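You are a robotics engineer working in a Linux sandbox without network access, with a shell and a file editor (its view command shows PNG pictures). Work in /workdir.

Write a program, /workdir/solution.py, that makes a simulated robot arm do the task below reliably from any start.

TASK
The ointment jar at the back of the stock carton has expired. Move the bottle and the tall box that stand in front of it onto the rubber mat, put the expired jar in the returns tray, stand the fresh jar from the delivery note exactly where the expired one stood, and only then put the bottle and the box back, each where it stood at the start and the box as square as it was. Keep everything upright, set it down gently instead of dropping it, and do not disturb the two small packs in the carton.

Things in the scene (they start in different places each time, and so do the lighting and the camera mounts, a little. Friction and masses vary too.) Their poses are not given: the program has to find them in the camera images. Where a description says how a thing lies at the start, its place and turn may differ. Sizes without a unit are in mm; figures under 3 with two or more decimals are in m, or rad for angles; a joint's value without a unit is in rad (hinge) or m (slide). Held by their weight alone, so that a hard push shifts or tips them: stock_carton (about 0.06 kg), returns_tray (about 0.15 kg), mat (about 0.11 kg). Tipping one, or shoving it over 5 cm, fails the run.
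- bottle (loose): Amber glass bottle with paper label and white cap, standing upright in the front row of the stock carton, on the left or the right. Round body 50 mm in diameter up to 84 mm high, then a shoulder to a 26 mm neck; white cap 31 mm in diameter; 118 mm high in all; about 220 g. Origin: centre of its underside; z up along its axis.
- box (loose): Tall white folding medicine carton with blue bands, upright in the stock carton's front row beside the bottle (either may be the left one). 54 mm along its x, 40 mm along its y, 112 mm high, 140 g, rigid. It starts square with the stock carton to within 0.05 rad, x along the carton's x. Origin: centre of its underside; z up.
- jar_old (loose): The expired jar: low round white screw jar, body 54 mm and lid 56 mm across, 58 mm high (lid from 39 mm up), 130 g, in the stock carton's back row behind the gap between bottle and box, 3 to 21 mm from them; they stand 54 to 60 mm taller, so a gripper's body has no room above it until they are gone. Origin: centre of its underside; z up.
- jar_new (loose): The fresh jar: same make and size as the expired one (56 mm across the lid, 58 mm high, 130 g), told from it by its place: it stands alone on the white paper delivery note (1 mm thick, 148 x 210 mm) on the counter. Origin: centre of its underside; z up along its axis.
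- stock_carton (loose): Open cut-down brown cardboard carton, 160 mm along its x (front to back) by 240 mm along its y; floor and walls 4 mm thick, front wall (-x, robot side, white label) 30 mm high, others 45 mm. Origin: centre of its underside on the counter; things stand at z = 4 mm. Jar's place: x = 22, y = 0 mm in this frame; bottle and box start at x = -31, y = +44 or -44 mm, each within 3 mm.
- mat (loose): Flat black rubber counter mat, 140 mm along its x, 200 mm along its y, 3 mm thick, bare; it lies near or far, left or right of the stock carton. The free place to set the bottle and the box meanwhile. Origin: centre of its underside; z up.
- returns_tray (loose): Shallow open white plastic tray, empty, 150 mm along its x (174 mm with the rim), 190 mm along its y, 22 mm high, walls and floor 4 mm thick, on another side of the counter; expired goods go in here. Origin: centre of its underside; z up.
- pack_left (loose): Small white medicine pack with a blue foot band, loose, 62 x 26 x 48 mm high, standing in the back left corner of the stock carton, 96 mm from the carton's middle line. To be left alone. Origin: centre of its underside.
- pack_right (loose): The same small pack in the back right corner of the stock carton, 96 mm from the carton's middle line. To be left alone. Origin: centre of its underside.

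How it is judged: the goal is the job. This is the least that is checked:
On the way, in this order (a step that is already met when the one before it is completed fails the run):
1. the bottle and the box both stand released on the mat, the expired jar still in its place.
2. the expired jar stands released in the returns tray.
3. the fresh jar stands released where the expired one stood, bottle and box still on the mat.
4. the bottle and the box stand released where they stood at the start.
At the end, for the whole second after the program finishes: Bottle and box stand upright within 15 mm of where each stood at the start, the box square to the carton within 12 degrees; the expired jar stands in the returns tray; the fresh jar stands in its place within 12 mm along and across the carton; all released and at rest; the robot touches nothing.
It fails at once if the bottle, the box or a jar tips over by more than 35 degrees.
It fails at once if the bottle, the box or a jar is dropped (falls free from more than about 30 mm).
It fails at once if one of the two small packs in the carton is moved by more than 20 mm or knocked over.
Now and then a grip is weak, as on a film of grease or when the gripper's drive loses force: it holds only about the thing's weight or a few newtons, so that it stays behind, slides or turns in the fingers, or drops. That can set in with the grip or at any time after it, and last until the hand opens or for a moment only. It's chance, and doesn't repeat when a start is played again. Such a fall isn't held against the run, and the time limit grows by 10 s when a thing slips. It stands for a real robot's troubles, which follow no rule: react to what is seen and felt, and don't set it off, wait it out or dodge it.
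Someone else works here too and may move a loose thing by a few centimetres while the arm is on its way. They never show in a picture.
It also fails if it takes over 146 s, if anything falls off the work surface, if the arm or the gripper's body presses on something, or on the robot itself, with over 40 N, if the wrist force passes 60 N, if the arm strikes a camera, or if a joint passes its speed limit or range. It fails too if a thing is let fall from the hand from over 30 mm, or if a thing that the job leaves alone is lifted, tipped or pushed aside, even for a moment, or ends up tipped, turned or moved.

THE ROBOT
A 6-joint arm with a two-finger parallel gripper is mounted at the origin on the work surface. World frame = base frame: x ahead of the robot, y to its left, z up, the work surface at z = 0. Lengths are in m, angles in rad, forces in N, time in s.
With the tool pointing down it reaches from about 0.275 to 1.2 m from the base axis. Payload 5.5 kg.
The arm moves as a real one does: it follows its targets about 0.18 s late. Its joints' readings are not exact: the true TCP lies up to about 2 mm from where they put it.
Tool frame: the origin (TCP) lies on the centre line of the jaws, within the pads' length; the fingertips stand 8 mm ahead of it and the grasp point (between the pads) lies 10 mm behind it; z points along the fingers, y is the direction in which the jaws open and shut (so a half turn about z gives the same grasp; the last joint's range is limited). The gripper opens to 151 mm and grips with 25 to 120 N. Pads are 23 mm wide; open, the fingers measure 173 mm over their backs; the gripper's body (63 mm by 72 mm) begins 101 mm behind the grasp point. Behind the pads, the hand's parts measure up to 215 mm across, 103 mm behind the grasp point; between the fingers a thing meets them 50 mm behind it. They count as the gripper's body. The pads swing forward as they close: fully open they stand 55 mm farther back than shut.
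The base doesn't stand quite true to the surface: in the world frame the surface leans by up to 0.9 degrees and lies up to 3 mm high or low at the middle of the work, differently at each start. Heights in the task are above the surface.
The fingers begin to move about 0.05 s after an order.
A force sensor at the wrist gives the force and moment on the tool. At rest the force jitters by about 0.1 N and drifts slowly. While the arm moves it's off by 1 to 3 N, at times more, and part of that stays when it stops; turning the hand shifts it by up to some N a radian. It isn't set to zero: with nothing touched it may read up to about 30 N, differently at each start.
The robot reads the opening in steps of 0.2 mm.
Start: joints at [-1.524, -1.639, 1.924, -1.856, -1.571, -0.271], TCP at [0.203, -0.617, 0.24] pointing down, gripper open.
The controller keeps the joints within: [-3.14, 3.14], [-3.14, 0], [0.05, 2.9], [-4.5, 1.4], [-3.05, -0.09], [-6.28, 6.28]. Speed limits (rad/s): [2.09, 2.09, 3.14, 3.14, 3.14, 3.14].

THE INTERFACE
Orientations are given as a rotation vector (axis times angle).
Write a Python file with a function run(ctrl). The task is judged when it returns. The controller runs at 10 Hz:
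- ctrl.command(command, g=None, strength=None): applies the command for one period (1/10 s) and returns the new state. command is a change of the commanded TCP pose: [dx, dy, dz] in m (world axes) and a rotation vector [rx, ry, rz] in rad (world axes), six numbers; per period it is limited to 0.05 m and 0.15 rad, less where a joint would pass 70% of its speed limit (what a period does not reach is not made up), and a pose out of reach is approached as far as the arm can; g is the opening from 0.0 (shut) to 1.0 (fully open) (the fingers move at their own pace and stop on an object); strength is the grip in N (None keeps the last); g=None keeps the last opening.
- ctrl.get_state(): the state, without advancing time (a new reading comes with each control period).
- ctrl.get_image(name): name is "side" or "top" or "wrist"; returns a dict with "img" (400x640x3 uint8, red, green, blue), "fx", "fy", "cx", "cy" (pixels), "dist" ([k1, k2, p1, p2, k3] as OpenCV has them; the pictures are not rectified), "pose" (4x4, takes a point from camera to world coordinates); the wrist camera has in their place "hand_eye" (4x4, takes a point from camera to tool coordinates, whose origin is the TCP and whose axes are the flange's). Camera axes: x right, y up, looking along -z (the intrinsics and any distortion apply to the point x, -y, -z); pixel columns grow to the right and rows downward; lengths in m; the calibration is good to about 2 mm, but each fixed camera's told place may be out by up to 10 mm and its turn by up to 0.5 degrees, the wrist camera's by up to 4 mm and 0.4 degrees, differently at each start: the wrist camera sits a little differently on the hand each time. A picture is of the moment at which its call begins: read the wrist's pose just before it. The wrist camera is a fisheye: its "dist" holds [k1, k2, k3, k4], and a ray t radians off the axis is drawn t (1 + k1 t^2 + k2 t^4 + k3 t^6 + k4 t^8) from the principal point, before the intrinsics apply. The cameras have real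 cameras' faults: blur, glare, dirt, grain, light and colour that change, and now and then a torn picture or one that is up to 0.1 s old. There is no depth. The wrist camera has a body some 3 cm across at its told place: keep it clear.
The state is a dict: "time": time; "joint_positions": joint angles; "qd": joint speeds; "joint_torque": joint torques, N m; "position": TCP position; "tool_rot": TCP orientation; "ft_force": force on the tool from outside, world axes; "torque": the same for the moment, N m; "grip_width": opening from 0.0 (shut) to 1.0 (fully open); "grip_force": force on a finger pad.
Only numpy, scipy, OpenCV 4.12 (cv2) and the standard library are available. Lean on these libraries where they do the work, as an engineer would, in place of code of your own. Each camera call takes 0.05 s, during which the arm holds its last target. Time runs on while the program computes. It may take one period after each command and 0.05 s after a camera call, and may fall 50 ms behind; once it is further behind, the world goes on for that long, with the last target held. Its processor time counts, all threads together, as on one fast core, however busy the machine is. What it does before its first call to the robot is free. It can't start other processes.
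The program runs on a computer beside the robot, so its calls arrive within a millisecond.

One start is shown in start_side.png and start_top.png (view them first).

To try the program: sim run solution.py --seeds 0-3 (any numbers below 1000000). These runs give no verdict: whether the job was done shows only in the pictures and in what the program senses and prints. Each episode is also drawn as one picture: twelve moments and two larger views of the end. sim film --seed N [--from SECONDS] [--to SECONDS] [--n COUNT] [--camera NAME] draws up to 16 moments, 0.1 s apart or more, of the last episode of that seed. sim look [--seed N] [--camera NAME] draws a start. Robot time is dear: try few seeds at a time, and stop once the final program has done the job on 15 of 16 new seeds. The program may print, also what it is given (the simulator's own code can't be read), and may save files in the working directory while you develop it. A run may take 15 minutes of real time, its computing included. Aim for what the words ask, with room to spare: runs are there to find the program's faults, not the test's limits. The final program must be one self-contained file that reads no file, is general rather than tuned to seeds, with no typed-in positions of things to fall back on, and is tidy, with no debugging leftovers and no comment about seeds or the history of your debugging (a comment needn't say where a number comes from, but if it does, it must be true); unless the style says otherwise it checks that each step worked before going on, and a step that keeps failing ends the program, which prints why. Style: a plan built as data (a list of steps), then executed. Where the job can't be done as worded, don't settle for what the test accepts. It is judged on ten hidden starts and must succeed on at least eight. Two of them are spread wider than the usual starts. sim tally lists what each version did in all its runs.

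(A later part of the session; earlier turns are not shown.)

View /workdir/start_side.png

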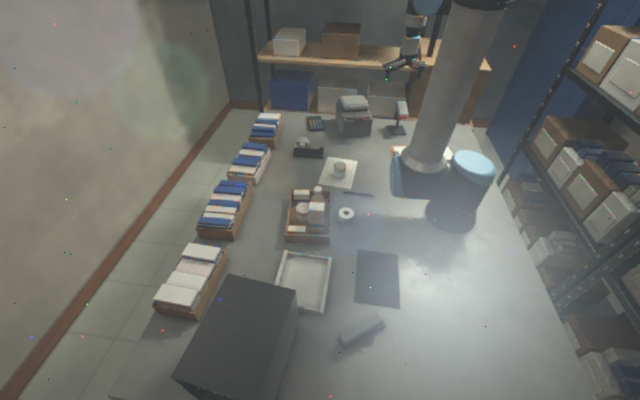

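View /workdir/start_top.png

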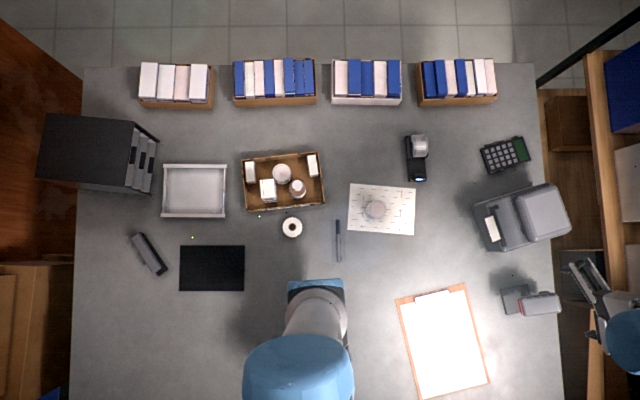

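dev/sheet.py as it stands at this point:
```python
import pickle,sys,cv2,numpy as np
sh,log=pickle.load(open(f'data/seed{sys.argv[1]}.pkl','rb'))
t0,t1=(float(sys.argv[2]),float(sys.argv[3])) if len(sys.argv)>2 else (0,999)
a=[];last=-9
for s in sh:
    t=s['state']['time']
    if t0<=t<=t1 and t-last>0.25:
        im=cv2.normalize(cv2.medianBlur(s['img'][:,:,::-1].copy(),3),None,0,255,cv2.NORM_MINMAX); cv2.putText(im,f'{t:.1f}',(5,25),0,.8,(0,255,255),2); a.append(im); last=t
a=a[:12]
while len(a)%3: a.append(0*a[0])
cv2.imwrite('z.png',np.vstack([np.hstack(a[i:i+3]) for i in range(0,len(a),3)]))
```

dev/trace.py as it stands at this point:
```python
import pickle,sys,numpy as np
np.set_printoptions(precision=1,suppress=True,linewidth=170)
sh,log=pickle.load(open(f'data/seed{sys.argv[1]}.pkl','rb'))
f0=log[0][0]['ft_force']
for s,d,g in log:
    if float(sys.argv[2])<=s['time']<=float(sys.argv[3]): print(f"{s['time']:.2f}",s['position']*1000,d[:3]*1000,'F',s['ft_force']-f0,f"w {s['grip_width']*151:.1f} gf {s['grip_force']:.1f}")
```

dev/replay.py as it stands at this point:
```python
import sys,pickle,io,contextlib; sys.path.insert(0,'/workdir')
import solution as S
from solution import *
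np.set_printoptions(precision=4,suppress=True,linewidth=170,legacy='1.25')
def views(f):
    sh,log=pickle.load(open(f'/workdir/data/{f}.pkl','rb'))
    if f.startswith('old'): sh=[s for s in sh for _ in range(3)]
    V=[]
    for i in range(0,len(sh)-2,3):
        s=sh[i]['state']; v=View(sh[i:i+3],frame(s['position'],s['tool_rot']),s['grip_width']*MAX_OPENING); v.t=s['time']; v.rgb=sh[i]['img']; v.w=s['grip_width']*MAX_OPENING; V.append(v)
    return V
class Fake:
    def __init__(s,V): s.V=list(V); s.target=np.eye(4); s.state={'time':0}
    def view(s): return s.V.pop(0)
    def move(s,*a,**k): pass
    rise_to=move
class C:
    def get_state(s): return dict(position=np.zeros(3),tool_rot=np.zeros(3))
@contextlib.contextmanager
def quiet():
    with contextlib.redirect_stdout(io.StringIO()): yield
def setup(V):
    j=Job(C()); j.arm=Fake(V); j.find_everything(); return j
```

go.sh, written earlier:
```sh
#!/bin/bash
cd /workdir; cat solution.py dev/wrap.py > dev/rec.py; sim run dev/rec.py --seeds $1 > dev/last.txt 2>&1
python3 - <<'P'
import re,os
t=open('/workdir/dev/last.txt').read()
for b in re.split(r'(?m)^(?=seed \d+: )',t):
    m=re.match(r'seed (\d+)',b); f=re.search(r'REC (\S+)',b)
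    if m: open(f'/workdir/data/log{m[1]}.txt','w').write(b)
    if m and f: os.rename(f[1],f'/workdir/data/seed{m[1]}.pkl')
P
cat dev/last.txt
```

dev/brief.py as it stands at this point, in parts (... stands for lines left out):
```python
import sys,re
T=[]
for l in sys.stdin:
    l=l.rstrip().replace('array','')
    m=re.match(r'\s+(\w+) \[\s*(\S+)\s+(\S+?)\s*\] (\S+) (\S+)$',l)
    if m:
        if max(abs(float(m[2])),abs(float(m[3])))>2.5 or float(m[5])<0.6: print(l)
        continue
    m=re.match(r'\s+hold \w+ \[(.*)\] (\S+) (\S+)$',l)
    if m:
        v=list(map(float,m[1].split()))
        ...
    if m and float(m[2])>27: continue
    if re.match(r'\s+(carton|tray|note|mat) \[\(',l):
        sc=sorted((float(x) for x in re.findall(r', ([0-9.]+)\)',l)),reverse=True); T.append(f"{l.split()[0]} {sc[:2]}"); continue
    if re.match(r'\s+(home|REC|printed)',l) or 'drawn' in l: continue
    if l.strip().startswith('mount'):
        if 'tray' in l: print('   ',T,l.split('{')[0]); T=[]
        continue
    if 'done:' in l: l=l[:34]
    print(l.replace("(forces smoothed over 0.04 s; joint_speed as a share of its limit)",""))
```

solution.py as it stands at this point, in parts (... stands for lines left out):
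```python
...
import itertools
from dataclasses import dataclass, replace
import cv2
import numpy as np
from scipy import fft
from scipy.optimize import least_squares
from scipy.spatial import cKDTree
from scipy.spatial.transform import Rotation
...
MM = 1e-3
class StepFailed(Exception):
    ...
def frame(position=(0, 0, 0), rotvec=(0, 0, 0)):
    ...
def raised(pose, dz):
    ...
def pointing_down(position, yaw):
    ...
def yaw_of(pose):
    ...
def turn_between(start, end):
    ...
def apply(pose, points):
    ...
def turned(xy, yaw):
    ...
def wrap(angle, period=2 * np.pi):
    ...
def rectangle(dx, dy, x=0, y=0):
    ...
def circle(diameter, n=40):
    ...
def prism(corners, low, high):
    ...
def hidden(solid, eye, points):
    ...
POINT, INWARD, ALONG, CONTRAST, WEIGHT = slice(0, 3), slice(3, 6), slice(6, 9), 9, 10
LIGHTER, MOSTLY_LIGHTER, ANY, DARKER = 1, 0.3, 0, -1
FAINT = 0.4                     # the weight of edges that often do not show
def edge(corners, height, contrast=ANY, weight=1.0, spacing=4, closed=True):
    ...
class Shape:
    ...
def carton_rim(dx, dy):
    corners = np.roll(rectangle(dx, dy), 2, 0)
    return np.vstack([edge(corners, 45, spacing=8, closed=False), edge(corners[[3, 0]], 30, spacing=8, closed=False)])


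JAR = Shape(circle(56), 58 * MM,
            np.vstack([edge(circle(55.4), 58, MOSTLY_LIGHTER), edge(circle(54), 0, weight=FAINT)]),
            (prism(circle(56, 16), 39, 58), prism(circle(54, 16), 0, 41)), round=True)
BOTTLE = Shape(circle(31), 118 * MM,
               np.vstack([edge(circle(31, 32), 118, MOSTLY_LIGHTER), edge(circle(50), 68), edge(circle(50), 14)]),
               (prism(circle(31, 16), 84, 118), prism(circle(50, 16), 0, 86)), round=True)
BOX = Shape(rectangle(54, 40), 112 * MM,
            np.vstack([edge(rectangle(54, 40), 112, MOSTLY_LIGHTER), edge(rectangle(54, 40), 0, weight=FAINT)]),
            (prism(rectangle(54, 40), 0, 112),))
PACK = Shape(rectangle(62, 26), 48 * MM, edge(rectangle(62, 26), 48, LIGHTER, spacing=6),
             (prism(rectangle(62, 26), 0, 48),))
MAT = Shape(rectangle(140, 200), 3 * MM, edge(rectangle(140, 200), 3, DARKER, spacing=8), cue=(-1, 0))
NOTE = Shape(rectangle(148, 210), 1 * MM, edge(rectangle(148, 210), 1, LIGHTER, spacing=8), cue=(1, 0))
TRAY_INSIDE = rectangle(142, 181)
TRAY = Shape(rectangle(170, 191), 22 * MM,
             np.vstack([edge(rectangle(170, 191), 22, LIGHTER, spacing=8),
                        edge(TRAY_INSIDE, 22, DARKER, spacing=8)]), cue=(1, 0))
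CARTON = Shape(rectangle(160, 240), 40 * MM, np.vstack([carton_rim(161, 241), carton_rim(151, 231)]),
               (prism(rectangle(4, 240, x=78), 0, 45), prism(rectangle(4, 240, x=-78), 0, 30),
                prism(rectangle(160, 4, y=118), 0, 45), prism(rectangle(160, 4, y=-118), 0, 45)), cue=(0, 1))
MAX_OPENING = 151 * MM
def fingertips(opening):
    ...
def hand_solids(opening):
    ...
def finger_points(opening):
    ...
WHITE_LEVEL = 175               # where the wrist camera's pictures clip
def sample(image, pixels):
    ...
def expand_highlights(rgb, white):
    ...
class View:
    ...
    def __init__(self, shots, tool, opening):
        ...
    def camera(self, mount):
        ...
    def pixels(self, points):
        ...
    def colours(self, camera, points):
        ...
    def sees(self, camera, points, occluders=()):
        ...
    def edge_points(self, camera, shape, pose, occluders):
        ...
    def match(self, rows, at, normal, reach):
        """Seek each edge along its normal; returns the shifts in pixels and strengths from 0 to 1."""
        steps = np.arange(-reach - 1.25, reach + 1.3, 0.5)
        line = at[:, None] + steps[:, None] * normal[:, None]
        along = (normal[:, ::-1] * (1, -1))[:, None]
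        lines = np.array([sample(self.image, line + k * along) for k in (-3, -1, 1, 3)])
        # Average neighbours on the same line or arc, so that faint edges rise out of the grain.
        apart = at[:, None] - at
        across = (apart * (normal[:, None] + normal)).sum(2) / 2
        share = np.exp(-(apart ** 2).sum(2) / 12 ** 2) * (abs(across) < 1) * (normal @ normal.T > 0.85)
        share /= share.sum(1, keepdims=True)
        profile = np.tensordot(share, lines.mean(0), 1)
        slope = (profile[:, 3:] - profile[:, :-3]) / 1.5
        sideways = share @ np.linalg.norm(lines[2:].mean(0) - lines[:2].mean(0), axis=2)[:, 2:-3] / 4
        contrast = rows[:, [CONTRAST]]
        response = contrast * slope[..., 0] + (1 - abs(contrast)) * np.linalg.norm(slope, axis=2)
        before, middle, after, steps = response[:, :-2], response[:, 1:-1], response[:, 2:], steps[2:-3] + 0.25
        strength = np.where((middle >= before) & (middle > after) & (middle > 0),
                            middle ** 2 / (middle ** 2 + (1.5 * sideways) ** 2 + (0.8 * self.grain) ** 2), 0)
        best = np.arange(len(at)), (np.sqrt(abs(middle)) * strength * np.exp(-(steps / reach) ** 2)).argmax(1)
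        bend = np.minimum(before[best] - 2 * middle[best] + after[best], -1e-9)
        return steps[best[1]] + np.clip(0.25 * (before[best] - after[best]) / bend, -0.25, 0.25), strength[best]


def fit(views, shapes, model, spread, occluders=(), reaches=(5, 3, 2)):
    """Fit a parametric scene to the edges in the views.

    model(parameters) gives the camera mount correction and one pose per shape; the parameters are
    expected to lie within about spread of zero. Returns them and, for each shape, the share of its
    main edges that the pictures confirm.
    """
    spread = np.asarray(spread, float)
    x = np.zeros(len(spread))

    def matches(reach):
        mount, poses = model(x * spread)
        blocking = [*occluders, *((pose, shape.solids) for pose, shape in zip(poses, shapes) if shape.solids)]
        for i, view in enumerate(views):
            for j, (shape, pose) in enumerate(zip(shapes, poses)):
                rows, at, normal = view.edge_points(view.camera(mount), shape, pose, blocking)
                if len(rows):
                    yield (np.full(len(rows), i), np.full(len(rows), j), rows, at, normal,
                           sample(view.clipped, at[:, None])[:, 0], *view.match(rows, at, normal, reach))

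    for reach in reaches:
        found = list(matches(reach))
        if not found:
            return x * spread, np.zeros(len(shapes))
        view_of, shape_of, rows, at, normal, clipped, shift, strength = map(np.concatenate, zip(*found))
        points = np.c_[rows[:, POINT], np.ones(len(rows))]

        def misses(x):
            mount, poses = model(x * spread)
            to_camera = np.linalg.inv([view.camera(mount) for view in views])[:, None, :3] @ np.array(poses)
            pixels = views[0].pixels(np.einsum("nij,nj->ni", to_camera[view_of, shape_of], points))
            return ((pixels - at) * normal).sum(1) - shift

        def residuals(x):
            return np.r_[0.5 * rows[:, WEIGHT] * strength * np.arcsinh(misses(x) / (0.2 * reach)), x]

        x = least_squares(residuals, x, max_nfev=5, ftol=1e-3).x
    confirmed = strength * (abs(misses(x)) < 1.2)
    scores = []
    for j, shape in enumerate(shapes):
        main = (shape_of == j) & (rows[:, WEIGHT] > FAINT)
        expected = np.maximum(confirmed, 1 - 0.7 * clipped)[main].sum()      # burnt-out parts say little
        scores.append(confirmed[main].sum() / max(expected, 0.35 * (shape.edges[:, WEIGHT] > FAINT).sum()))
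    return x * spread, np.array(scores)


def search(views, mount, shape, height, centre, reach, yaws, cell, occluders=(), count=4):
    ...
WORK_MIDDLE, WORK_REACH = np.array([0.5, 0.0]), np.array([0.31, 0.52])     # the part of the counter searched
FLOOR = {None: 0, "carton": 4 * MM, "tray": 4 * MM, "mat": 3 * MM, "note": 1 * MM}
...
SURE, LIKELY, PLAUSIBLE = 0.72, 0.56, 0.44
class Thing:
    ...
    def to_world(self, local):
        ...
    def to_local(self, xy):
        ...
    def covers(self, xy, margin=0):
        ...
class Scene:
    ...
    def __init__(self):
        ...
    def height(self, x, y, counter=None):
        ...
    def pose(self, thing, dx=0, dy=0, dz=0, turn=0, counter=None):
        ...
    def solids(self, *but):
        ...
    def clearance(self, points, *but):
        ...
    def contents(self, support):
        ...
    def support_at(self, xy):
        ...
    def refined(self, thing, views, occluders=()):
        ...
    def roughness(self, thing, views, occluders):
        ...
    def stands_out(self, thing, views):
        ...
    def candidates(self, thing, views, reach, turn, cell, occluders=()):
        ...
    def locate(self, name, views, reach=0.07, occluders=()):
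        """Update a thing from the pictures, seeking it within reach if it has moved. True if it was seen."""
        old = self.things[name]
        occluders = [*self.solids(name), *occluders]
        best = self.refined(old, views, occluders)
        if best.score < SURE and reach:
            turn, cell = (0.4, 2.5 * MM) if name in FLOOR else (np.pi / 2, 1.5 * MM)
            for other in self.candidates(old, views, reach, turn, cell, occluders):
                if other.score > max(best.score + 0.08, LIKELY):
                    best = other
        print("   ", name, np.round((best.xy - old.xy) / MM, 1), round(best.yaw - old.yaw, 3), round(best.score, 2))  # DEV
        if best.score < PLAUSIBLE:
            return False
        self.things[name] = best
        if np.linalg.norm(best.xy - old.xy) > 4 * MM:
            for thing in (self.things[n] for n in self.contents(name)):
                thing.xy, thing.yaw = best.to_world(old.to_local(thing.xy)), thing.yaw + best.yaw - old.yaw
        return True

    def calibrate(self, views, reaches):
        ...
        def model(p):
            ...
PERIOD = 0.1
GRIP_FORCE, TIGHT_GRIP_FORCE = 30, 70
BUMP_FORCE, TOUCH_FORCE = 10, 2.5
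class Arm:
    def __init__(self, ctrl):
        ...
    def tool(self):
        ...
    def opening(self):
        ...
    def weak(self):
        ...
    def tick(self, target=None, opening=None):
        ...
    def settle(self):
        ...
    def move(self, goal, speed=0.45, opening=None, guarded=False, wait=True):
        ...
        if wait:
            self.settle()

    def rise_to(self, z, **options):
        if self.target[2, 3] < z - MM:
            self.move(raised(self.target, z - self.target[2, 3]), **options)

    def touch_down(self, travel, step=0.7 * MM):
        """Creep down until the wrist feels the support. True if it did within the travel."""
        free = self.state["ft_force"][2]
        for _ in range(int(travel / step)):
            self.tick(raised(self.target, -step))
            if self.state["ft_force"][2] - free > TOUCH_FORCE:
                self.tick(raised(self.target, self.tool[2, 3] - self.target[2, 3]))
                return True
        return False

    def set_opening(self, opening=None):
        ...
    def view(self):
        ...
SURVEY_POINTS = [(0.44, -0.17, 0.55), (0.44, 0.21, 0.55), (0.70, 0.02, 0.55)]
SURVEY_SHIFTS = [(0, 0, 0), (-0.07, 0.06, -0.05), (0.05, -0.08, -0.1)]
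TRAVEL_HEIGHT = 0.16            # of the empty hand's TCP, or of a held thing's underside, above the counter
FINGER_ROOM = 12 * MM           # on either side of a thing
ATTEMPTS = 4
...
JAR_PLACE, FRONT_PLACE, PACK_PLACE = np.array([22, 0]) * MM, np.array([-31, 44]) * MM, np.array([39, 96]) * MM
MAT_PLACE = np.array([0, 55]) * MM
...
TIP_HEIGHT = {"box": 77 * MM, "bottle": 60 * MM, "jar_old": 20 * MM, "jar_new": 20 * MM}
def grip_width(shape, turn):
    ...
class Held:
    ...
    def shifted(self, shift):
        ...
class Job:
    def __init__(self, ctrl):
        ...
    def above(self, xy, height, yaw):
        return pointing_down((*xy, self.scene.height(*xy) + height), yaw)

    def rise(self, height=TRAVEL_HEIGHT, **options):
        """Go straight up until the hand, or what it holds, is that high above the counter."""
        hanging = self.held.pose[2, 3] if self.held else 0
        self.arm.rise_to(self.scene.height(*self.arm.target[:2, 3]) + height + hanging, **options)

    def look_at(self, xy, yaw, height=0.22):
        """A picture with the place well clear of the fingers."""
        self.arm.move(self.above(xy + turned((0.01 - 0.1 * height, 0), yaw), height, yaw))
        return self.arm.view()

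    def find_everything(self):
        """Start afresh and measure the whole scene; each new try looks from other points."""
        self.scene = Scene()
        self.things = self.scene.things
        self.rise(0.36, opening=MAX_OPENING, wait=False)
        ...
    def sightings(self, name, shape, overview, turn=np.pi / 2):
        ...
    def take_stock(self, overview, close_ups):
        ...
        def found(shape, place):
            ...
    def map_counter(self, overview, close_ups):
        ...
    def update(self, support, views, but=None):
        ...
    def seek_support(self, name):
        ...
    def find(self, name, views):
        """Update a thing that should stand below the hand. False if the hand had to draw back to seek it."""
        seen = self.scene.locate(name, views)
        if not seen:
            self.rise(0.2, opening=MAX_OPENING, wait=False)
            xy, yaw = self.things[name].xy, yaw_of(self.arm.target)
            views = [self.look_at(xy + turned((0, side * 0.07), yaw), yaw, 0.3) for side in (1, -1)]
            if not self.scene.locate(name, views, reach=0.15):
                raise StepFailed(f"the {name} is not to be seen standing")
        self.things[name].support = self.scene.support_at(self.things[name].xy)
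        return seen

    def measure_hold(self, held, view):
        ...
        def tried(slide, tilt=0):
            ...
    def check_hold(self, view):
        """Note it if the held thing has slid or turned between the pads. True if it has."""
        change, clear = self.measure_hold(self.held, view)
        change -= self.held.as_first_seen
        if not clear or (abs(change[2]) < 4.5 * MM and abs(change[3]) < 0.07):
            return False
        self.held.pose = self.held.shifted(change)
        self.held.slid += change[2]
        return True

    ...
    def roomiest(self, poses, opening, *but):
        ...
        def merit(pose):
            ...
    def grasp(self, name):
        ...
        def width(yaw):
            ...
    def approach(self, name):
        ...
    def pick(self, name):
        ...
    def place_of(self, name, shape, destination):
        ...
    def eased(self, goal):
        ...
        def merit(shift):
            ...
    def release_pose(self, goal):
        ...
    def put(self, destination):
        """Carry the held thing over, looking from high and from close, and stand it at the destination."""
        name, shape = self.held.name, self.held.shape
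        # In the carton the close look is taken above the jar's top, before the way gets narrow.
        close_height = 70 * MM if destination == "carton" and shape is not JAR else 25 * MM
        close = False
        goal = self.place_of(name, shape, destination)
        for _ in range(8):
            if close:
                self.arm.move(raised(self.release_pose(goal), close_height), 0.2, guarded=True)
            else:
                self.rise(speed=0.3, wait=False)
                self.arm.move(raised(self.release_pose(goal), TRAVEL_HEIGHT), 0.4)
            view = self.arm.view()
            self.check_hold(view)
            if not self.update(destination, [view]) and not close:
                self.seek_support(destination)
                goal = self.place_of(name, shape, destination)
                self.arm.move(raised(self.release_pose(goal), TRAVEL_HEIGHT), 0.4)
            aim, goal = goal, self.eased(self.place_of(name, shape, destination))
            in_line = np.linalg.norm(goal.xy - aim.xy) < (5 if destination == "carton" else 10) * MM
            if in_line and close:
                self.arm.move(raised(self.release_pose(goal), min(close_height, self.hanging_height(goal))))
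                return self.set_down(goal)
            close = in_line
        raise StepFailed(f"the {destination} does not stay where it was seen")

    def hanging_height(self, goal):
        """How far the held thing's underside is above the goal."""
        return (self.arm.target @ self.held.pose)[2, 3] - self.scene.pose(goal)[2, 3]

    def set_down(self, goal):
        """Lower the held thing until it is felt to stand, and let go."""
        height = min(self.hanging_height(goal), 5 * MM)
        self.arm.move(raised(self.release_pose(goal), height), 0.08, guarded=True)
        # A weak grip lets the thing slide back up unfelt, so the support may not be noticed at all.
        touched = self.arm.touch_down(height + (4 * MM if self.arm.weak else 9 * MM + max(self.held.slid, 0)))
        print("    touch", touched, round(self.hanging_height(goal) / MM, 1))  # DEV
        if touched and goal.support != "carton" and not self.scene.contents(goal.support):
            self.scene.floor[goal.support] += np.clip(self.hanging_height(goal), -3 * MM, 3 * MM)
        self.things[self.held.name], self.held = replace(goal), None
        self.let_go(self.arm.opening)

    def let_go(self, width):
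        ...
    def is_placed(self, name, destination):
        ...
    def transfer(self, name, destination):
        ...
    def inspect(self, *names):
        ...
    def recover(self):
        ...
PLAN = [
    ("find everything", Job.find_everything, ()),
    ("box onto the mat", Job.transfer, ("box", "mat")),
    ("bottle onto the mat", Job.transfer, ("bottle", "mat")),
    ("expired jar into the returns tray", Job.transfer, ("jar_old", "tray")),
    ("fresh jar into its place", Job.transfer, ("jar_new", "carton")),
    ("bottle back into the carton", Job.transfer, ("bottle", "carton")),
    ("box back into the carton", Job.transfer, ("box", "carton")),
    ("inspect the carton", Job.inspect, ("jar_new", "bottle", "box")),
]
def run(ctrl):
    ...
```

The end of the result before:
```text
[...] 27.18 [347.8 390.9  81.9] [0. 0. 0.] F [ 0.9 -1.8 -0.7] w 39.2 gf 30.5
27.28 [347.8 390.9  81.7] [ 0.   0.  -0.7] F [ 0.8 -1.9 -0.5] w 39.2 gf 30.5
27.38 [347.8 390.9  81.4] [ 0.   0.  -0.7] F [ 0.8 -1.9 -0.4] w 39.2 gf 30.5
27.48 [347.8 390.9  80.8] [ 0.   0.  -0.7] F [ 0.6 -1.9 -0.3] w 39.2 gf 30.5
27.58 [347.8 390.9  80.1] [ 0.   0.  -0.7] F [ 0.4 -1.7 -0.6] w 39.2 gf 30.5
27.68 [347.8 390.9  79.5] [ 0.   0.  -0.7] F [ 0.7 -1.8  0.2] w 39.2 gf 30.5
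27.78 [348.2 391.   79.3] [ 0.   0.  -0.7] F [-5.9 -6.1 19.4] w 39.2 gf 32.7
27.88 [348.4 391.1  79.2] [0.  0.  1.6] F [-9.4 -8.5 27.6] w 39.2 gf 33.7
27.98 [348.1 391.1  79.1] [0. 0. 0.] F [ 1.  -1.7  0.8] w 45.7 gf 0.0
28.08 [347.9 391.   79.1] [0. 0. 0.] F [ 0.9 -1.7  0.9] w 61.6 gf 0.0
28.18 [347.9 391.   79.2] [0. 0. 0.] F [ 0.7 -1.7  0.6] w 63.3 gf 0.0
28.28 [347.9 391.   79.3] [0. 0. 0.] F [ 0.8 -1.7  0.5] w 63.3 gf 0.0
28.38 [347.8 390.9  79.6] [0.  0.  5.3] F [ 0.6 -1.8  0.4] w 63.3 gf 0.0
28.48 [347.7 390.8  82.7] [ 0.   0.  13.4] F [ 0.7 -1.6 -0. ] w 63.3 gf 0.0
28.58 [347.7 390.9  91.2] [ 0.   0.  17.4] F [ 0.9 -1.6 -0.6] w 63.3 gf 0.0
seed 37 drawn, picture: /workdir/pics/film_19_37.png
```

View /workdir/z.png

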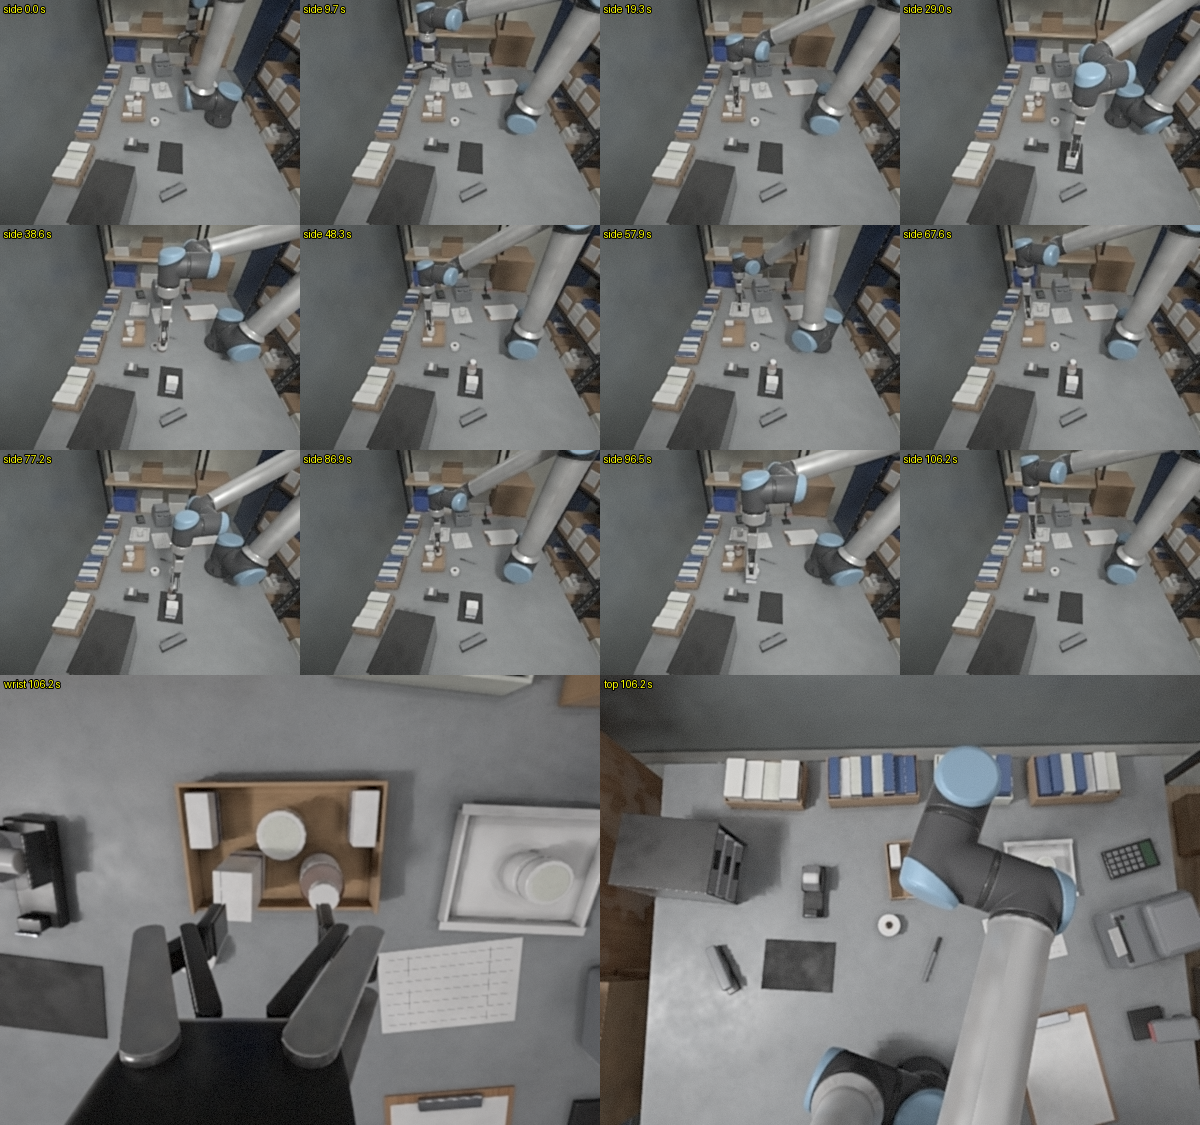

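```bash
cd /workdir; python3 - <<'E'
s=open('solution.py').read()
def R(a,b,n=1):
    global s
    assert s.count(a)>=1,a
    s=s.replace(a,b)
R("step=0.7 * MM","step=0.4 * MM")
R("self.tick(raised(self.target, self.tool[2, 3] - self.target[2, 3]))","self.tick(raised(self.target, self.tool[2, 3] - self.target[2, 3] + step))")
R("min(self.hanging_height(goal), 5 * MM)","min(self.hanging_height(goal), 4 * MM)")
R("self.arm.move(raised(self.release_pose(goal), min(close_height, self.hanging_height(goal))))","self.arm.move(raised(self.release_pose(goal), close_height), wait=False)")
R("""        if not clear or (abs(change[2]) < 4.5 * MM and abs(change[3]) < 0.07):
""","""        if not clear or (-8 * MM < change[2] < 4.5 * MM and abs(change[3]) < 0.08):
""")
R("""        return (self.arm.target @ self.held.pose)""","""        return (self.arm.target @ self.held.pose)""")
R("""    def look_at(self, xy, yaw, height=0.22):
        \"\"\"A picture with the place well clear of the fingers.\"\"\"
        self.arm.move(self.above(xy + turned((0.01 - 0.1 * height, 0), yaw), height, yaw))
""","""    def look_at(self, xy, yaw, height=0.22):
        \"\"\"A picture with the place well clear of the fingers.\"\"\"
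        self.arm.move(self.above(xy + turned((0.01 - 0.1 * height, 0), yaw), height, yaw),
                      opening=None if self.held else MAX_OPENING)
""")
R("self.rise(0.2, opening=MAX_OPENING, wait=False)","self.rise(0.2, wait=False)")
open('solution.py','w').write(s)
E
sed -i "s/if 'done:' in l: l=l\[:34\]/if 'done:' in l and 'inspect' not in l: continue\n    if l.strip().startswith('jars'): T.append('jar '+str(sorted(map(float,re.findall(r', ([0-9.]+)\\\\)',l)),reverse=True)[:2])); continue/" dev/brief.py; ./go.sh 100-107
```

```text
seed 100: ran (105.07 s, 5.67 s of it while the program computed)
  peaks : {'wrist_N': 11.56, 'joint_speed': 0.44}
    ['carton [0.71, 0.49]', 'tray [0.93, 0.61]', 'note [1.0, 0.72]', 'mat [0.99, 0.56]', 'jar [0.7, 0.23]']     mount [ 0.0005  0.0001 -0.0007 -0.0011 -0.0037  0.0087] counter [-0.0007 -0.0016 -0.0003] 
        touch True 3.1
        jar_new [-0.3  1.2] 0.0 0.47
        jar_new [-0.1  0.1] 0.0 0.57
     102.5 s  done: inspect the carton
seed 101: ran (105.17 s, 4.07 s of it while the program computed)
  peaks : {'wrist_N': 18.37, 'joint_speed': 0.43}
        carton [-1.7 -2.8] 0.004 0.84
    ['carton [0.63, 0.42]', 'tray [0.92, 0.67]', 'note [1.0, 0.67]', 'mat [0.97, 0.52]', 'jar [0.8, 0.3]']     mount [ 0.0004  0.001  -0.0003  0.0011 -0.0055  0.0162] counter [-0.0006  0.0169 -0.0062] 
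     103.4 s  done: inspect the carton
seed 102: ran (116.81 s, 3.36 s of it while the program computed)
  peaks : {'wrist_N': 10.81, 'joint_speed': 0.44}; upsets: ['mat was moved 26 mm at 22.0 s']
    ['carton [0.81, 0.54]', 'tray [0.88, 0.55]', 'note [0.94, 0.73]', 'mat [0.99, 0.41]', 'jar [0.91, 0.32]']     mount [ 0.0012  0.0044 -0.0018 -0.001  -0.0071  0.0136] counter [-0.0032  0.0043  0.0085] 
        mat [-24.7   8.9] -0.002 0.98
      70.3 s  fresh jar into its place: the grip on the jar_new is weak
     115.1 s  done: inspect the carton
seed 103: ran (104.54 s, 3.39 s of it while the program computed)
  peaks : {'wrist_N': 14.02, 'joint_speed': 0.43}; upsets: ['mat was moved 18 mm at 21.5 s']
    ['carton [0.66, 0.51]', 'tray [0.94, 0.64]', 'note [0.97, 0.72]', 'mat [1.0, 0.3]', 'jar [0.97, 0.33]']     mount [-0.0016  0.0015 -0.0012  0.0016 -0.0039  0.0098] counter [-0.0017  0.0102  0.0002] 
        mat [ -0.4 -17. ] 0.0 1.0
     102.9 s  done: inspect the carton
seed 104: ran (102.27 s, 3.37 s of it while the program computed)
  peaks : {'wrist_N': 10.02, 'joint_speed': 0.44}
    ['carton [0.79, 0.54]', 'tray [0.89, 0.62]', 'note [0.99, 0.69]', 'mat [1.0, 0.49]', 'jar [0.99, 0.31]']     mount [ 0.0017  0.0005 -0.0001 -0.002  -0.0066  0.0125] counter [-0.0002 -0.0008  0.0061] 
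        touch True 3.5
     100.5 s  done: inspect the carton
seed 105: ran (109.66 s, 4.76 s of it while the program computed)
  peaks : {'wrist_N': 10.38, 'joint_speed': 0.44}; upsets: ['mat was moved 29 mm at 23.3 s']
    ['carton [0.66, 0.46]', 'tray [0.96, 0.6]', 'note [1.0, 0.74]', 'mat [1.0, 0.55]', 'jar [0.63, 0.24]']     mount [-0.003   0.0022  0.0023 -0.0016 -0.0041  0.0181] counter [ 0.0015 -0.0064 -0.0045] 
        mat [22.2 19.1] 0.0 0.98
        box [13.6 -0.2] 0.009 0.72
        box [-2.7  0.1] -0.007 0.77
        box [-10.1   0.4] -0.011 0.97
     108.0 s  done: inspect the carton
seed 106: ran (105.07 s, 3.87 s of it while the program computed)
  peaks : {'wrist_N': 13.19, 'joint_speed': 0.41}
        carton [-1.4 -3.1] -0.011 0.84
    ['carton [0.64, 0.46]', 'tray [0.92, 0.65]', 'note [0.99, 0.73]', 'mat [1.0, 0.44]', 'jar [0.97, 0.26]']     mount [-0.0008  0.0025  0.0008 -0.0014  0.0008  0.0109] counter [-0.0001  0.0147  0.0094] 
     103.4 s  done: inspect the carton
seed 107: ran (102.62 s, 4.42 s of it while the program computed)
  peaks : {'wrist_N': 11.34, 'joint_speed': 0.43}
        carton [-1.6 -2.8] -0.002 0.78
    ['carton [0.59, 0.53]', 'tray [0.94, 0.58]', 'note [0.92, 0.7]', 'mat [1.0, 0.46]', 'jar [0.98, 0.28]']     mount [-0.001   0.0022 -0.0003 -0.0039 -0.0012  0.0175] counter [-0.001   0.0003 -0.0047] 
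        jar_new [-1.5  0.5] 0.0 0.59
        hold jar_new [ -0.3  -0.1   0.3 -14.5] 0.49 0.49
        hold jar_new [ 0.4 -0.5  1.2  4.7] 0.5 0.5
     101.0 s  done: inspect the carton
8 run
```

```bash
cd /workdir; sed -n '/done: box onto/,/done: box back/p' data/log105.txt | grep -n -i "box\|done"; python3 dev/sheet.py 105 36 46; python3 dev/trace.py 102 65.5 69 | cut -c1-100; grep -B8 -A3 "is weak" data/log102.txt; grep -h touch data/log10[0-7].txt | awk '{printf "%s ", $3} NR%6==0{print ""}'
```

View /workdir/z.png

```text
1:      31.3 s  done: box onto the mat
11:        box [-2.7  0.1] -0.007 0.77
14:        box [-10.1   0.4] -0.011 0.97
17:      46.0 s  done: bottle onto the mat
30:      60.9 s  done: expired jar into the returns tray
42:      77.7 s  done: fresh jar into its place
44:        box [ 0.1 -0.4] 0.002 0.97
58:      91.9 s  done: bottle back into the carton
60:        box [-0.7 -0.3] 0.006 0.67
61:        box [0.4 0. ] 0.004 0.78
63:        hold box [ 0.2  0.4 -1.6 -9.1] 0.78 0.78
64:        hold box [ 0.3  0.4 -1.7 -8.8] 0.78 0.78
65:        hold box [ 0.1  0.2 -0.9 -3.6] 0.69 0.69
69:        hold box [-0.1  0.1 -0.5 -2.4] 0.65 0.65
74:        box [0.1 0.2] -0.004 0.95
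75:     106.9 s  done: box back into the carton
65.51 [474.5 241.6  22.7] [0. 0. 0.] F [-0.3  0.3  0.6] w 57.6 gf 0.0
65.61 [474.6 241.7  22.9] [0. 0. 0.] F [-4.6 -0.1  9.6] w 55.1 gf 29.7
65.71 [474.6 241.7  22.9] [0. 0. 0.] F [-4.1 -0.2  8.9] w 55.1 gf 29.8
65.96 [474.5 241.6  22.8] [0.  0.  2.2] F [-0.4  0.1 -0.4] w 55.6 gf 13.2
66.06 [474.2 241.6  24. ] [0.  0.  4.8] F [-0.6  0.2 -0.8] w 55.6 gf 13.2
66.16 [474.3 241.6  27. ] [0.  0.  4.8] F [-0.3 -0.2 -0.7] w 55.6 gf 13.1
66.26 [474.4 241.6  31.1] [0.  0.  2.2] F [-1.   0.1 -0.6] w 55.6 gf 13.1
66.36 [474.5 241.6  34.2] [0. 0. 0.] F [-0.6 -0.   0.2] w 55.6 gf 13.1
66.46 [474.5 241.6  35.8] [0. 0. 0.] F [-0.7  0.1 -0. ] w 55.6 gf 13.1
66.56 [474.4 241.6  36.3] [0. 0. 0.] F [-0.3 -0.1 -0.1] w 55.6 gf 13.1
66.66 [474.4 241.6  36.5] [0. 0. 0.] F [-0.5  0.1 -0.1] w 55.6 gf 13.1
66.91 [474.4 241.6  36.4] [ 0.   0.  -2.6] F [-0.6 -0.   0. ] w 55.6 gf 13.1
67.01 [474.5 241.6  35. ] [ 0.   0.  -4.8] F [-0.3  0.2  0.3] w 55.6 gf 13.1
67.11 [474.4 241.6  31.9] [ 0.   0.  -2.6] F [-0.3 -0.  -0.4] w 55.6 gf 13.1
67.21 [474.3 241.6  28.9] [0. 0. 0.] F [-0.6  0.2 -1.1] w 55.6 gf 13.1
67.31 [474.3 241.6  27.4] [0. 0. 0.] F [-0.6  0.1 -0.7] w 55.6 gf 13.1
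67.41 [474.3 241.6  26.8] [0. 0. 0.] F [-0.5  0.1 -0.7] w 55.6 gf 13.1
67.51 [474.3 241.6  26.7] [0. 0. 0.] F [-0.5 -0.  -0.4] w 55.6 gf 13.1
67.61 [474.3 241.6  26.6] [ 0.   0.  -0.4] F [-0.6  0.1 -0.4] w 55.6 gf 13.1
67.71 [474.4 241.6  26.4] [ 0.   0.  -0.4] F [-0.5 -0.1 -0.3] w 55.6 gf 13.1
67.81 [474.4 241.6  26.1] [ 0.   0.  -0.4] F [-0.5  0.2 -0.2] w 55.6 gf 13.1
67.91 [474.4 241.6  25.7] [ 0.   0.  -0.4] F [-0.5  0.2 -0.4] w 55.6 gf 13.1
68.01 [474.3 241.6  25.3] [ 0.   0.  -0.4] F [-0.6 -0.1 -0.4] w 55.6 gf 13.1
68.11 [474.4 241.6  24.9] [ 0.   0.  -0.4] F [-0.4 -0.1 -0.4] w 55.6 gf 13.1
68.21 [474.4 241.6  24.5] [ 0.   0.  -0.4] F [-0.6 -0.4 -0.4] w 55.6 gf 13.1
68.31 [474.3 241.6  24.1] [ 0.   0.  -0.4] F [-0.6 -0.2 -0.3] w 55.6 gf 13.1
68.41 [474.5 241.6  23.8] [ 0.   0.  -0.4] F [-1.1 -1.   2.3] w 55.6 gf 13.2
68.51 [474.5 241.6  23.5] [0.  0.  1.1] F [-0.8 -1.1  1.9] w 55.6 gf 13.1
68.61 [474.4 241.6  23.7] [0. 0. 0.] F [-0.6  0.   0.9] w 61.8 gf 0.0
68.71 [474.5 241.6  24. ] [0. 0. 0.] F [-0.6 -0.1  1.2] w 78.0 gf 0.0
68.81 [474.5 241.6  24.1] [0. 0. 0.] F [-0.6  0.1  0.9] w 79.7 gf 0.0
68.91 [474.5 241.6  24.2] [0. 0. 0.] F [-0.5  0.3  0.7] w 79.7 gf 0.0
        jar_old [0.4 0.1] 0.0 0.85
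      59.8 s  done: expired jar into the returns tray
        jar_new [0.3 0.8] 0.0 0.98
        jar_new [-0.3  0.1] 0.0 0.89
        grip 55.1 29.8
        hold jar_new [-0.4 -0.2  0.4 -3.2] 0.75 0.75
        hold jar_new [-0.6 -0.2  1.1 -9.7] 0.75 0.75
        touch True 1.5
      70.3 s  fresh jar into its place: the grip on the jar_new is weak
        jar_new [ 0.3 -0.5] 0.0 0.97
        jar_new [-0.3 -0.1] 0.0 0.88
        grip 55.1 29.7
2.3 0.5 3.1 0.2 1.2 1.3 
1.4 -0.0 1.0 0.6 1.5 1.1 
2.3 0.3 2.6 1.5 1.1 1.4 
1.4 2.2 -0.0 0.4 0.0 1.5 
1.2 1.6 0.2 3.5 0.7 1.7 
1.4 1.6 0.2 2.3 2.0 1.3 
1.1 1.9 0.4 1.6 0.4 1.4 
1.5 2.3 0.2 1.1 -1.0 1.4 
1.3
```

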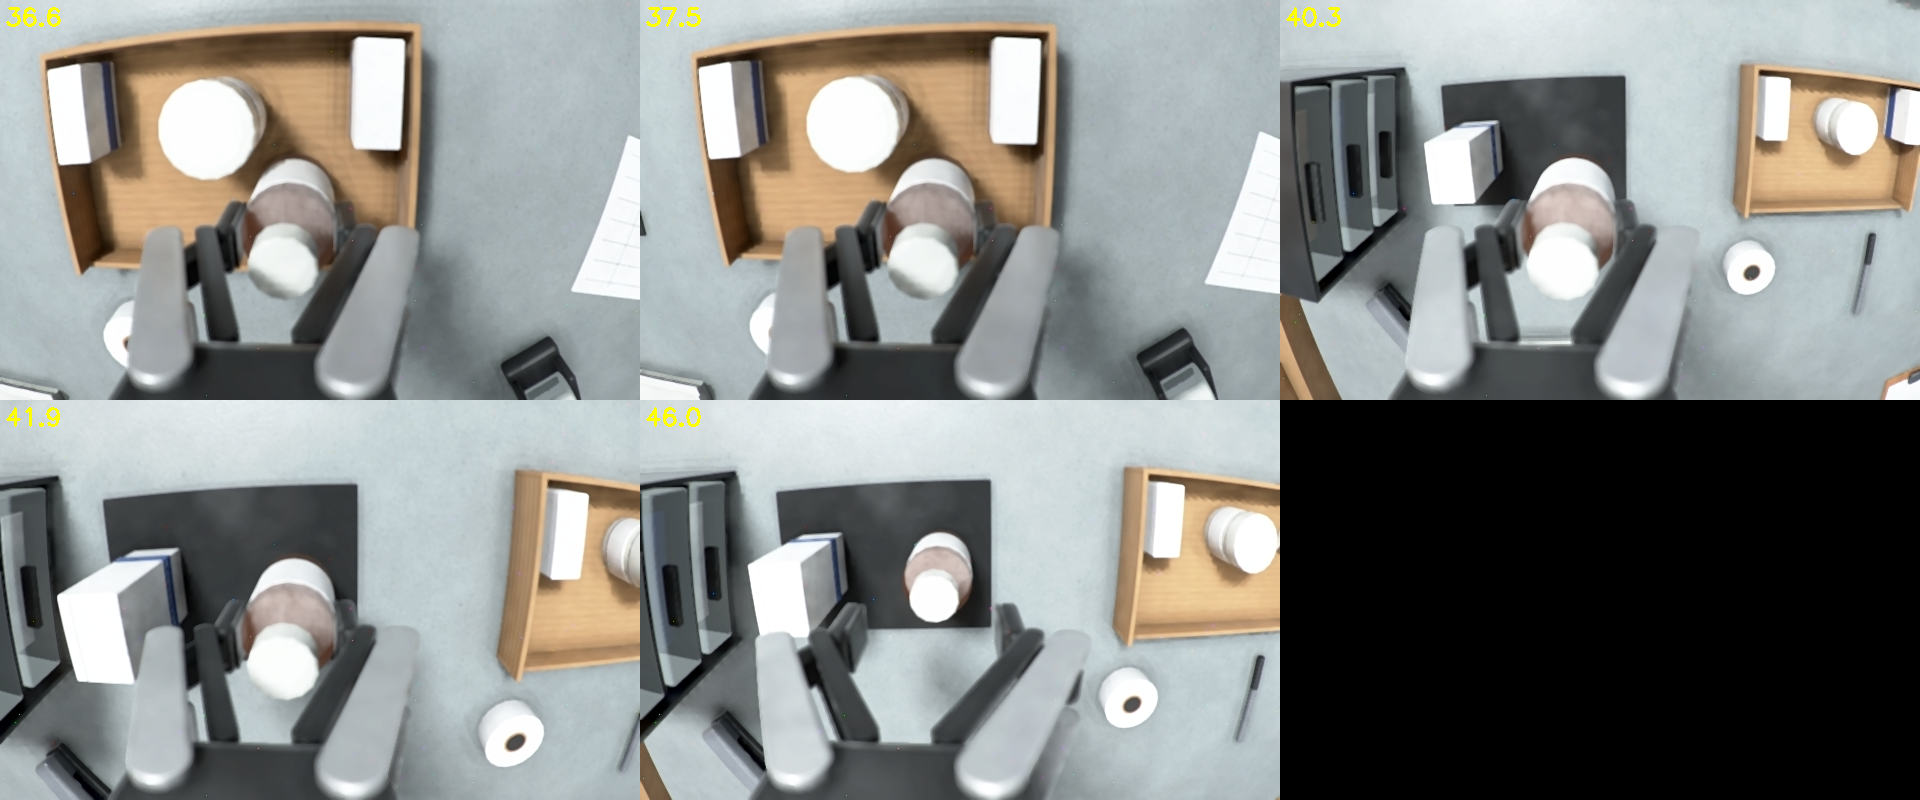

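```bash
cd /workdir/dev; cat > t8.py <<'E'
from replay import *
o=[]
for n in (100,101,103,104,105,106):
    V=views(f'seed{n}')
    with quiet(): j=setup(V)
    sc=j.scene; T=sc.pose(sc.things['box'])
    v=V[3]; cam=v.camera(sc.mount); e=apply(np.linalg.inv(T),cam[:3,3])
    for v in V[:5]:
        cam=v.camera(sc.mount); e=apply(np.linalg.inv(T),cam[:3,3])
        if abs(e[1])/e[2]>.22 and v.t>8 or (v.t>12):
            A,Z=np.meshgrid(np.linspace(-.02,.02,100),np.arange(120,-10,-.2)*MM)
            P=apply(T,np.dstack([A,0*A+.02*np.sign(e[1]),Z]) if v.t<12 else np.dstack([0*A+.027,A,Z]))
            im=cv2.normalize(sample(v.rgb,v.pixels(apply(np.linalg.inv(cam),P)))[...,::-1],None,0,255,cv2.NORM_MINMAX)
            for z in range(0,120,10): cv2.putText(im,f'-{z}',(0,(120-z)*5+3),0,.35,(0,0,255))
            o.append(im)
cv2.imwrite('../z.png',np.hstack(o))
E
python3 t8.py; cd ..; cp z.png z1.png; python3 dev/sheet.py 105 29 32.5
```

View /workdir/z1.png

View /workdir/z.png

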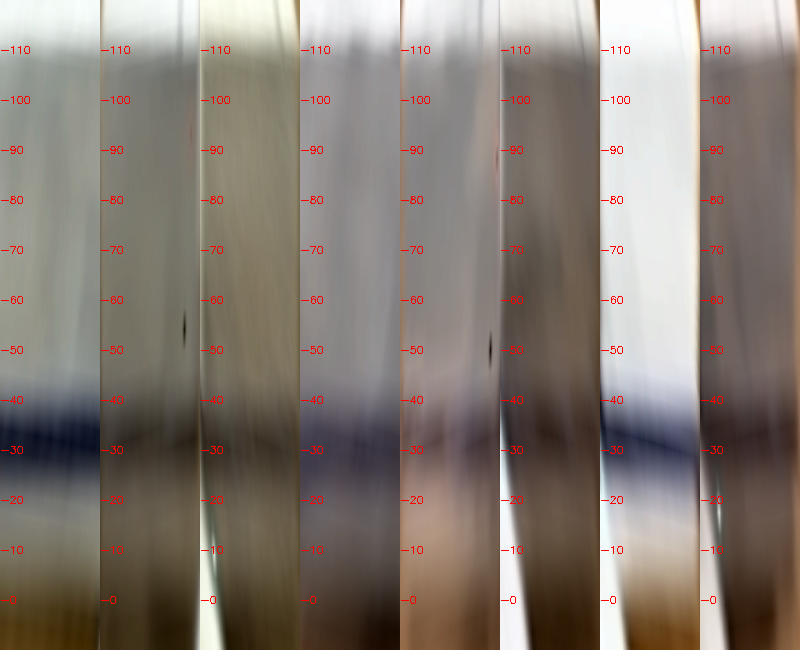

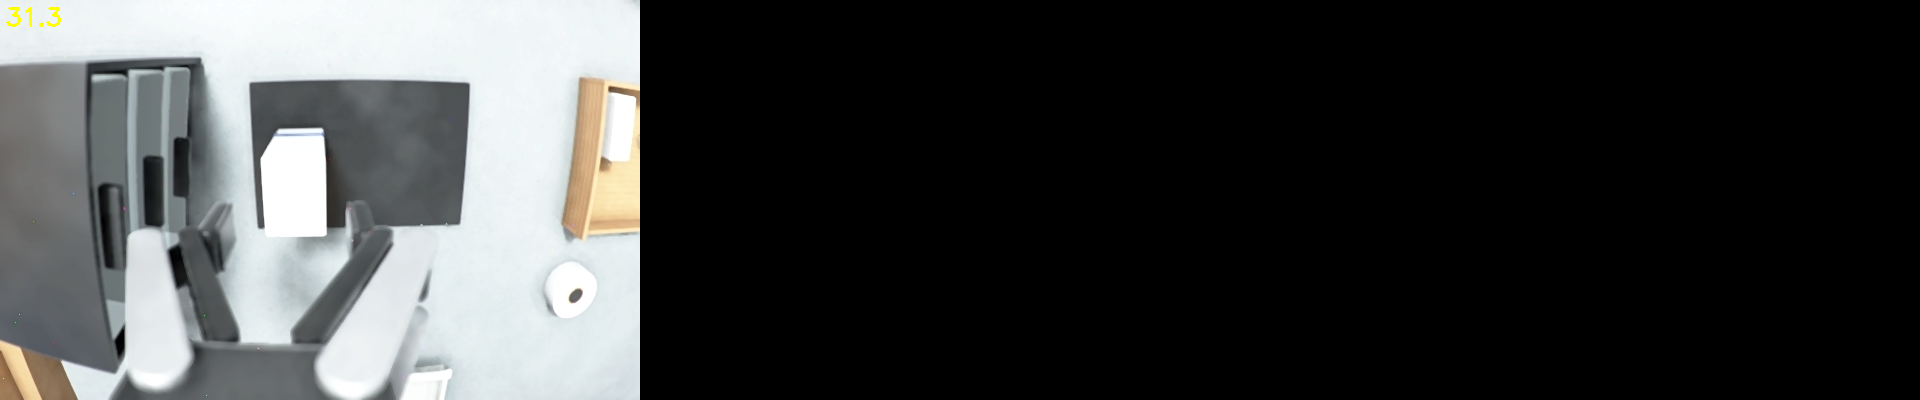

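```bash
cd /workdir; cat > dev/regress.py <<'E'
"""Replays the recorded pictures through the job's logic, with an arm that moves instantly."""
from replay import *
import re,multiprocessing as mp,time
class FArm(Arm):
    def __init__(s,V):
        s.V=list(V); s.target=pointing_down((.2,-.6,.24),-1.25); s.gripped=None; s.w=.151
        s.state=dict(time=0,grip_force=30,ft_force=np.zeros(3),qd=np.zeros(6))
    tool=property(lambda s:s.target); opening=property(lambda s:s.w)
    def move(s,goal,speed=0,opening=None,**k):
        s.target=goal
        if opening: s.w=opening
    def set_opening(s,o=None): s.gripped=None; s.w=s.V[0].w if not o else o
    def settle(s): pass
    def touch_down(s,travel): s.target=raised(s.target,-2.8*MM); return True
    def view(s):
        while s.V and np.linalg.norm(s.V[0].tool[:3,3]-s.target[:3,3])>.012:
            print('SKIP view at',round(s.V[0].t,1)); s.V.pop(0)
        if not s.V: raise EOFError
        v=s.V.pop(0); s.state['time']=v.t; return v
def one(n):
    V=views(f'seed{n}'); b=io.StringIO(); t=time.process_time()
    with contextlib.redirect_stdout(b):
        S.Arm=lambda c:FArm(V)
        try: S.run(None)
        except EOFError: print('OUT OF VIEWS')
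    return n,b.getvalue(),time.process_time()-t
if __name__=='__main__':
    with mp.Pool(4) as p: R=p.map(one,sys.argv[1:])
    sc={};H={}
    for n,t,cpu in R:
        open(f'/workdir/data/replay{n}.txt','w').write(t); odd=[]
        for l in t.splitlines():
            m=re.match(r'\s+(\w+) \[\s*(\S+)\s+(\S+?)\s*\] (\S+) (\S+)$',l)
            if m:
                sc.setdefault(m[1],[]).append((float(m[5]),np.hypot(float(m[2]),float(m[3]))))
                if sc[m[1]][-1][1]>3.5 or float(m[5])<.55: odd.append(l.strip())
            m=re.match(r'\s+hold (\w+) \[(.*)\] (\S+) (\S+)$',l)
            if m:
                v=list(map(float,m[2].split())); H.setdefault(m[1][:3],[]).append(v+[float(m[3])])
                if abs(v[2])>4 or abs(v[3])>35: odd.append(l.strip())
            if re.match(r' *[\d.]+ s  (?!done)|OUT|Stop',l): odd.append(l)
        print(n,f'cpu {cpu:.1f}','skips',t.count('SKIP'),odd)
    for k,v in sc.items(): v=np.array(v); print(k,len(v),'score',np.percentile(v[:,0],[0,5,50]),'shift',np.percentile(v[:,1],[50,95]))
    for k,v in H.items(): v=np.array(v); print('hold',k,'mean',v.mean(0).round(2),'sd',v.std(0).round(2),'z range',v[:,2].min(),v[:,2].max(),'minscore',v[:,4].min())
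E
cd dev; export OMP_NUM_THREADS=1 OPENBLAS_NUM_THREADS=1; python3 regress.py 0 24 37 100 101 102 103 104 105 106 107; cd ..; cp solution.py dev/v1.py
python3 - <<'E'
s=open('solution.py').read()
def R(a,b,n=1):
    global s
    assert s.count(a)>=1,a
    s=s.replace(a,b)
R("""        \"\"\"Seek each edge along its normal; returns the shifts in pixels and strengths from 0 to 1.\"\"\"""",
"""        \"\"\"Seek each edge along its normal.

        Returns the shifts in pixels, the strengths from 0 to 1, and which side is lighter (1 inner, -1 outer).
        \"\"\"""")
R("""        return steps[best[1]] + np.clip(0.25 * (before[best] - after[best]) / bend, -0.25, 0.25), strength[best]
""","""        shift = steps[best[1]] + np.clip(0.25 * (before[best] - after[best]) / bend, -0.25, 0.25)
        return shift, strength[best], np.sign(slope[:, 1:-1, 0][best])
""")
R("""    spread = np.asarray(spread, float)
    x = np.zeros(len(spread))
""","""    spread = np.asarray(spread, float)
    x = np.zeros(len(spread) + 1)       # in units of spread; the last is how far light parts bleed into dark
""")
R("model(x * spread)","model(x[:-1] * spread)")
R("return x * spread,","return x[:-1] * spread,")
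R("clipped, shift, strength = map","clipped, shift, strength, lighter = map")
R(".sum(1) - shift\n",".sum(1) - shift - 0.3 * x[-1] * lighter\n")
R("""            np.vstack([edge(rectangle(54, 40), 112, MOSTLY_LIGHTER), edge(rectangle(54, 40), 0, weight=FAINT)]),""",
"""            np.vstack([edge(rectangle(54, 40), 112, MOSTLY_LIGHTER), edge(rectangle(54, 40), 40, LIGHTER),
                       edge(rectangle(54, 40), 0, weight=FAINT)]),""")
R("other.score > max(best.score + 0.08, LIKELY)","other.score > max(best.score + 0.12, LIKELY)")
open('solution.py','w').write(s)
E
cd dev; python3 regress.py 0 24 37 100 101 102 103 104 105 106 107
```

```text
0 cpu 9.2 skips 0 []
24 cpu 9.5 skips 0 ['hold box [  0.6   0.2  -4.6 -35.6] 0.8 0.8', 'mat [-32.1 -14.9] 0.0 1.0', 'hold box [  0.7   0.2  -4.5 -30.4] 0.8 0.8']
37 cpu 10.2 skips 0 ['carton [-4.1  1.3] 0.001 0.93']
100 cpu 8.6 skips 0 ['jar_new [-0.3  1.2] 0.0 0.47']
101 cpu 8.0 skips 0 []
102 cpu 7.9 skips 4 ['mat [-24.7   8.9] -0.002 0.98']
103 cpu 8.8 skips 0 ['mat [ -0.4 -17. ] 0.0 1.0']
104 cpu 7.7 skips 0 []
105 cpu 9.3 skips 7 ['mat [22.2 19.1] 0.0 0.98', 'box [13.6 -0.2] 0.009 0.7', 'box [-10.2   0.5] -0.01 0.97', 'box [13.  -0.1] 0.009 0.87', 'OUT OF VIEWS']
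106 cpu 7.8 skips 0 []
107 cpu 9.0 skips 0 []
carton 118 score [0.74   0.8325 0.95  ] shift [0.2    2.2377]
box 118 score [0.58  0.744 0.98 ] shift [0.3    1.3488]
bottle 118 score [0.73   0.7585 0.86  ] shift [0.2236 0.733 ]
jar_old 66 score [0.62   0.8125 0.99  ] shift [0.2828 0.9523]
mat 71 score [0.92 0.95 0.99] shift [0.1414 9.197 ]
tray 22 score [0.67   0.6805 0.815 ] shift [0.6802 2.0241]
jar_new 85 score [0.47  0.644 0.99 ] shift [0.3606 1.5709]
hold box mean [-0.21  0.12 -0.77 -4.45  0.81] sd [0.45 0.29 1.15 5.93 0.08] z range -4.6 1.2 minscore 0.56
hold bot mean [ 0.02  0.06  0.33 -3.28  0.78] sd [0.4  0.24 1.17 6.27 0.06] z range -3.1 2.6 minscore 0.6
hold jar mean [-0.26 -0.17  0.74 -5.68  0.78] sd [0.38 0.29 1.06 8.97 0.09] z range -2.2 2.6 minscore 0.49
0 cpu 9.9 skips 0 []
24 cpu 9.4 skips 0 ['hold box [ 1.4  0.4 -4.9 -4.4] 0.9 0.9', 'mat [-32.1 -15.2] 0.0 1.0', 'hold box [ 1.3  0.3 -4.5 -3.8] 0.89 0.89']
37 cpu 10.4 skips 0 ['carton [-4.   1.2] 0.0 0.92']
100 cpu 11.2 skips 0 []
101 cpu 8.1 skips 0 []
102 cpu 7.4 skips 4 ['mat [-24.9   9. ] -0.002 0.98']
103 cpu 8.3 skips 0 ['mat [ -0.5 -16.9] 0.0 1.0']
104 cpu 7.8 skips 0 []
105 cpu 7.3 skips 0 ['mat [22.2 19.1] 0.0 0.98']
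106 cpu 7.2 skips 0 []
107 cpu 7.7 skips 0 ['box [ 0.6 -3.6] 0.004 0.93']
carton 121 score [0.7  0.83 0.95] shift [0.2236 2.0616]
box 121 score [0.85 0.87 0.97] shift [0.2828 0.9055]
bottle 121 score [0.75 0.79 0.86] shift [0.2236 0.8062]
jar_old 66 score [0.77 0.86 0.99] shift [0.2    0.9537]
mat 71 score [0.92 0.96 0.99] shift [0.2    9.2783]
tray 22 score [0.71  0.803 0.925] shift [0.5385 1.9129]
jar_new 88 score [0.59   0.7105 0.99  ] shift [0.3606 1.4364]
hold box mean [ 0.15  0.27 -1.11  3.53  0.81] sd [0.36 0.32 0.95 5.07 0.08] z range -4.9 0.6 minscore 0.65
hold bot mean [ 0.07  0.08  0.21 -2.38  0.79] sd [0.25 0.24 0.89 6.   0.05] z range -2.4 1.5 minscore 0.61
hold jar mean [-0.22 -0.16  0.61 -5.3   0.78] sd [0.35 0.29 0.97 8.82 0.09] z range -2.1 2.3 minscore 0.47
```

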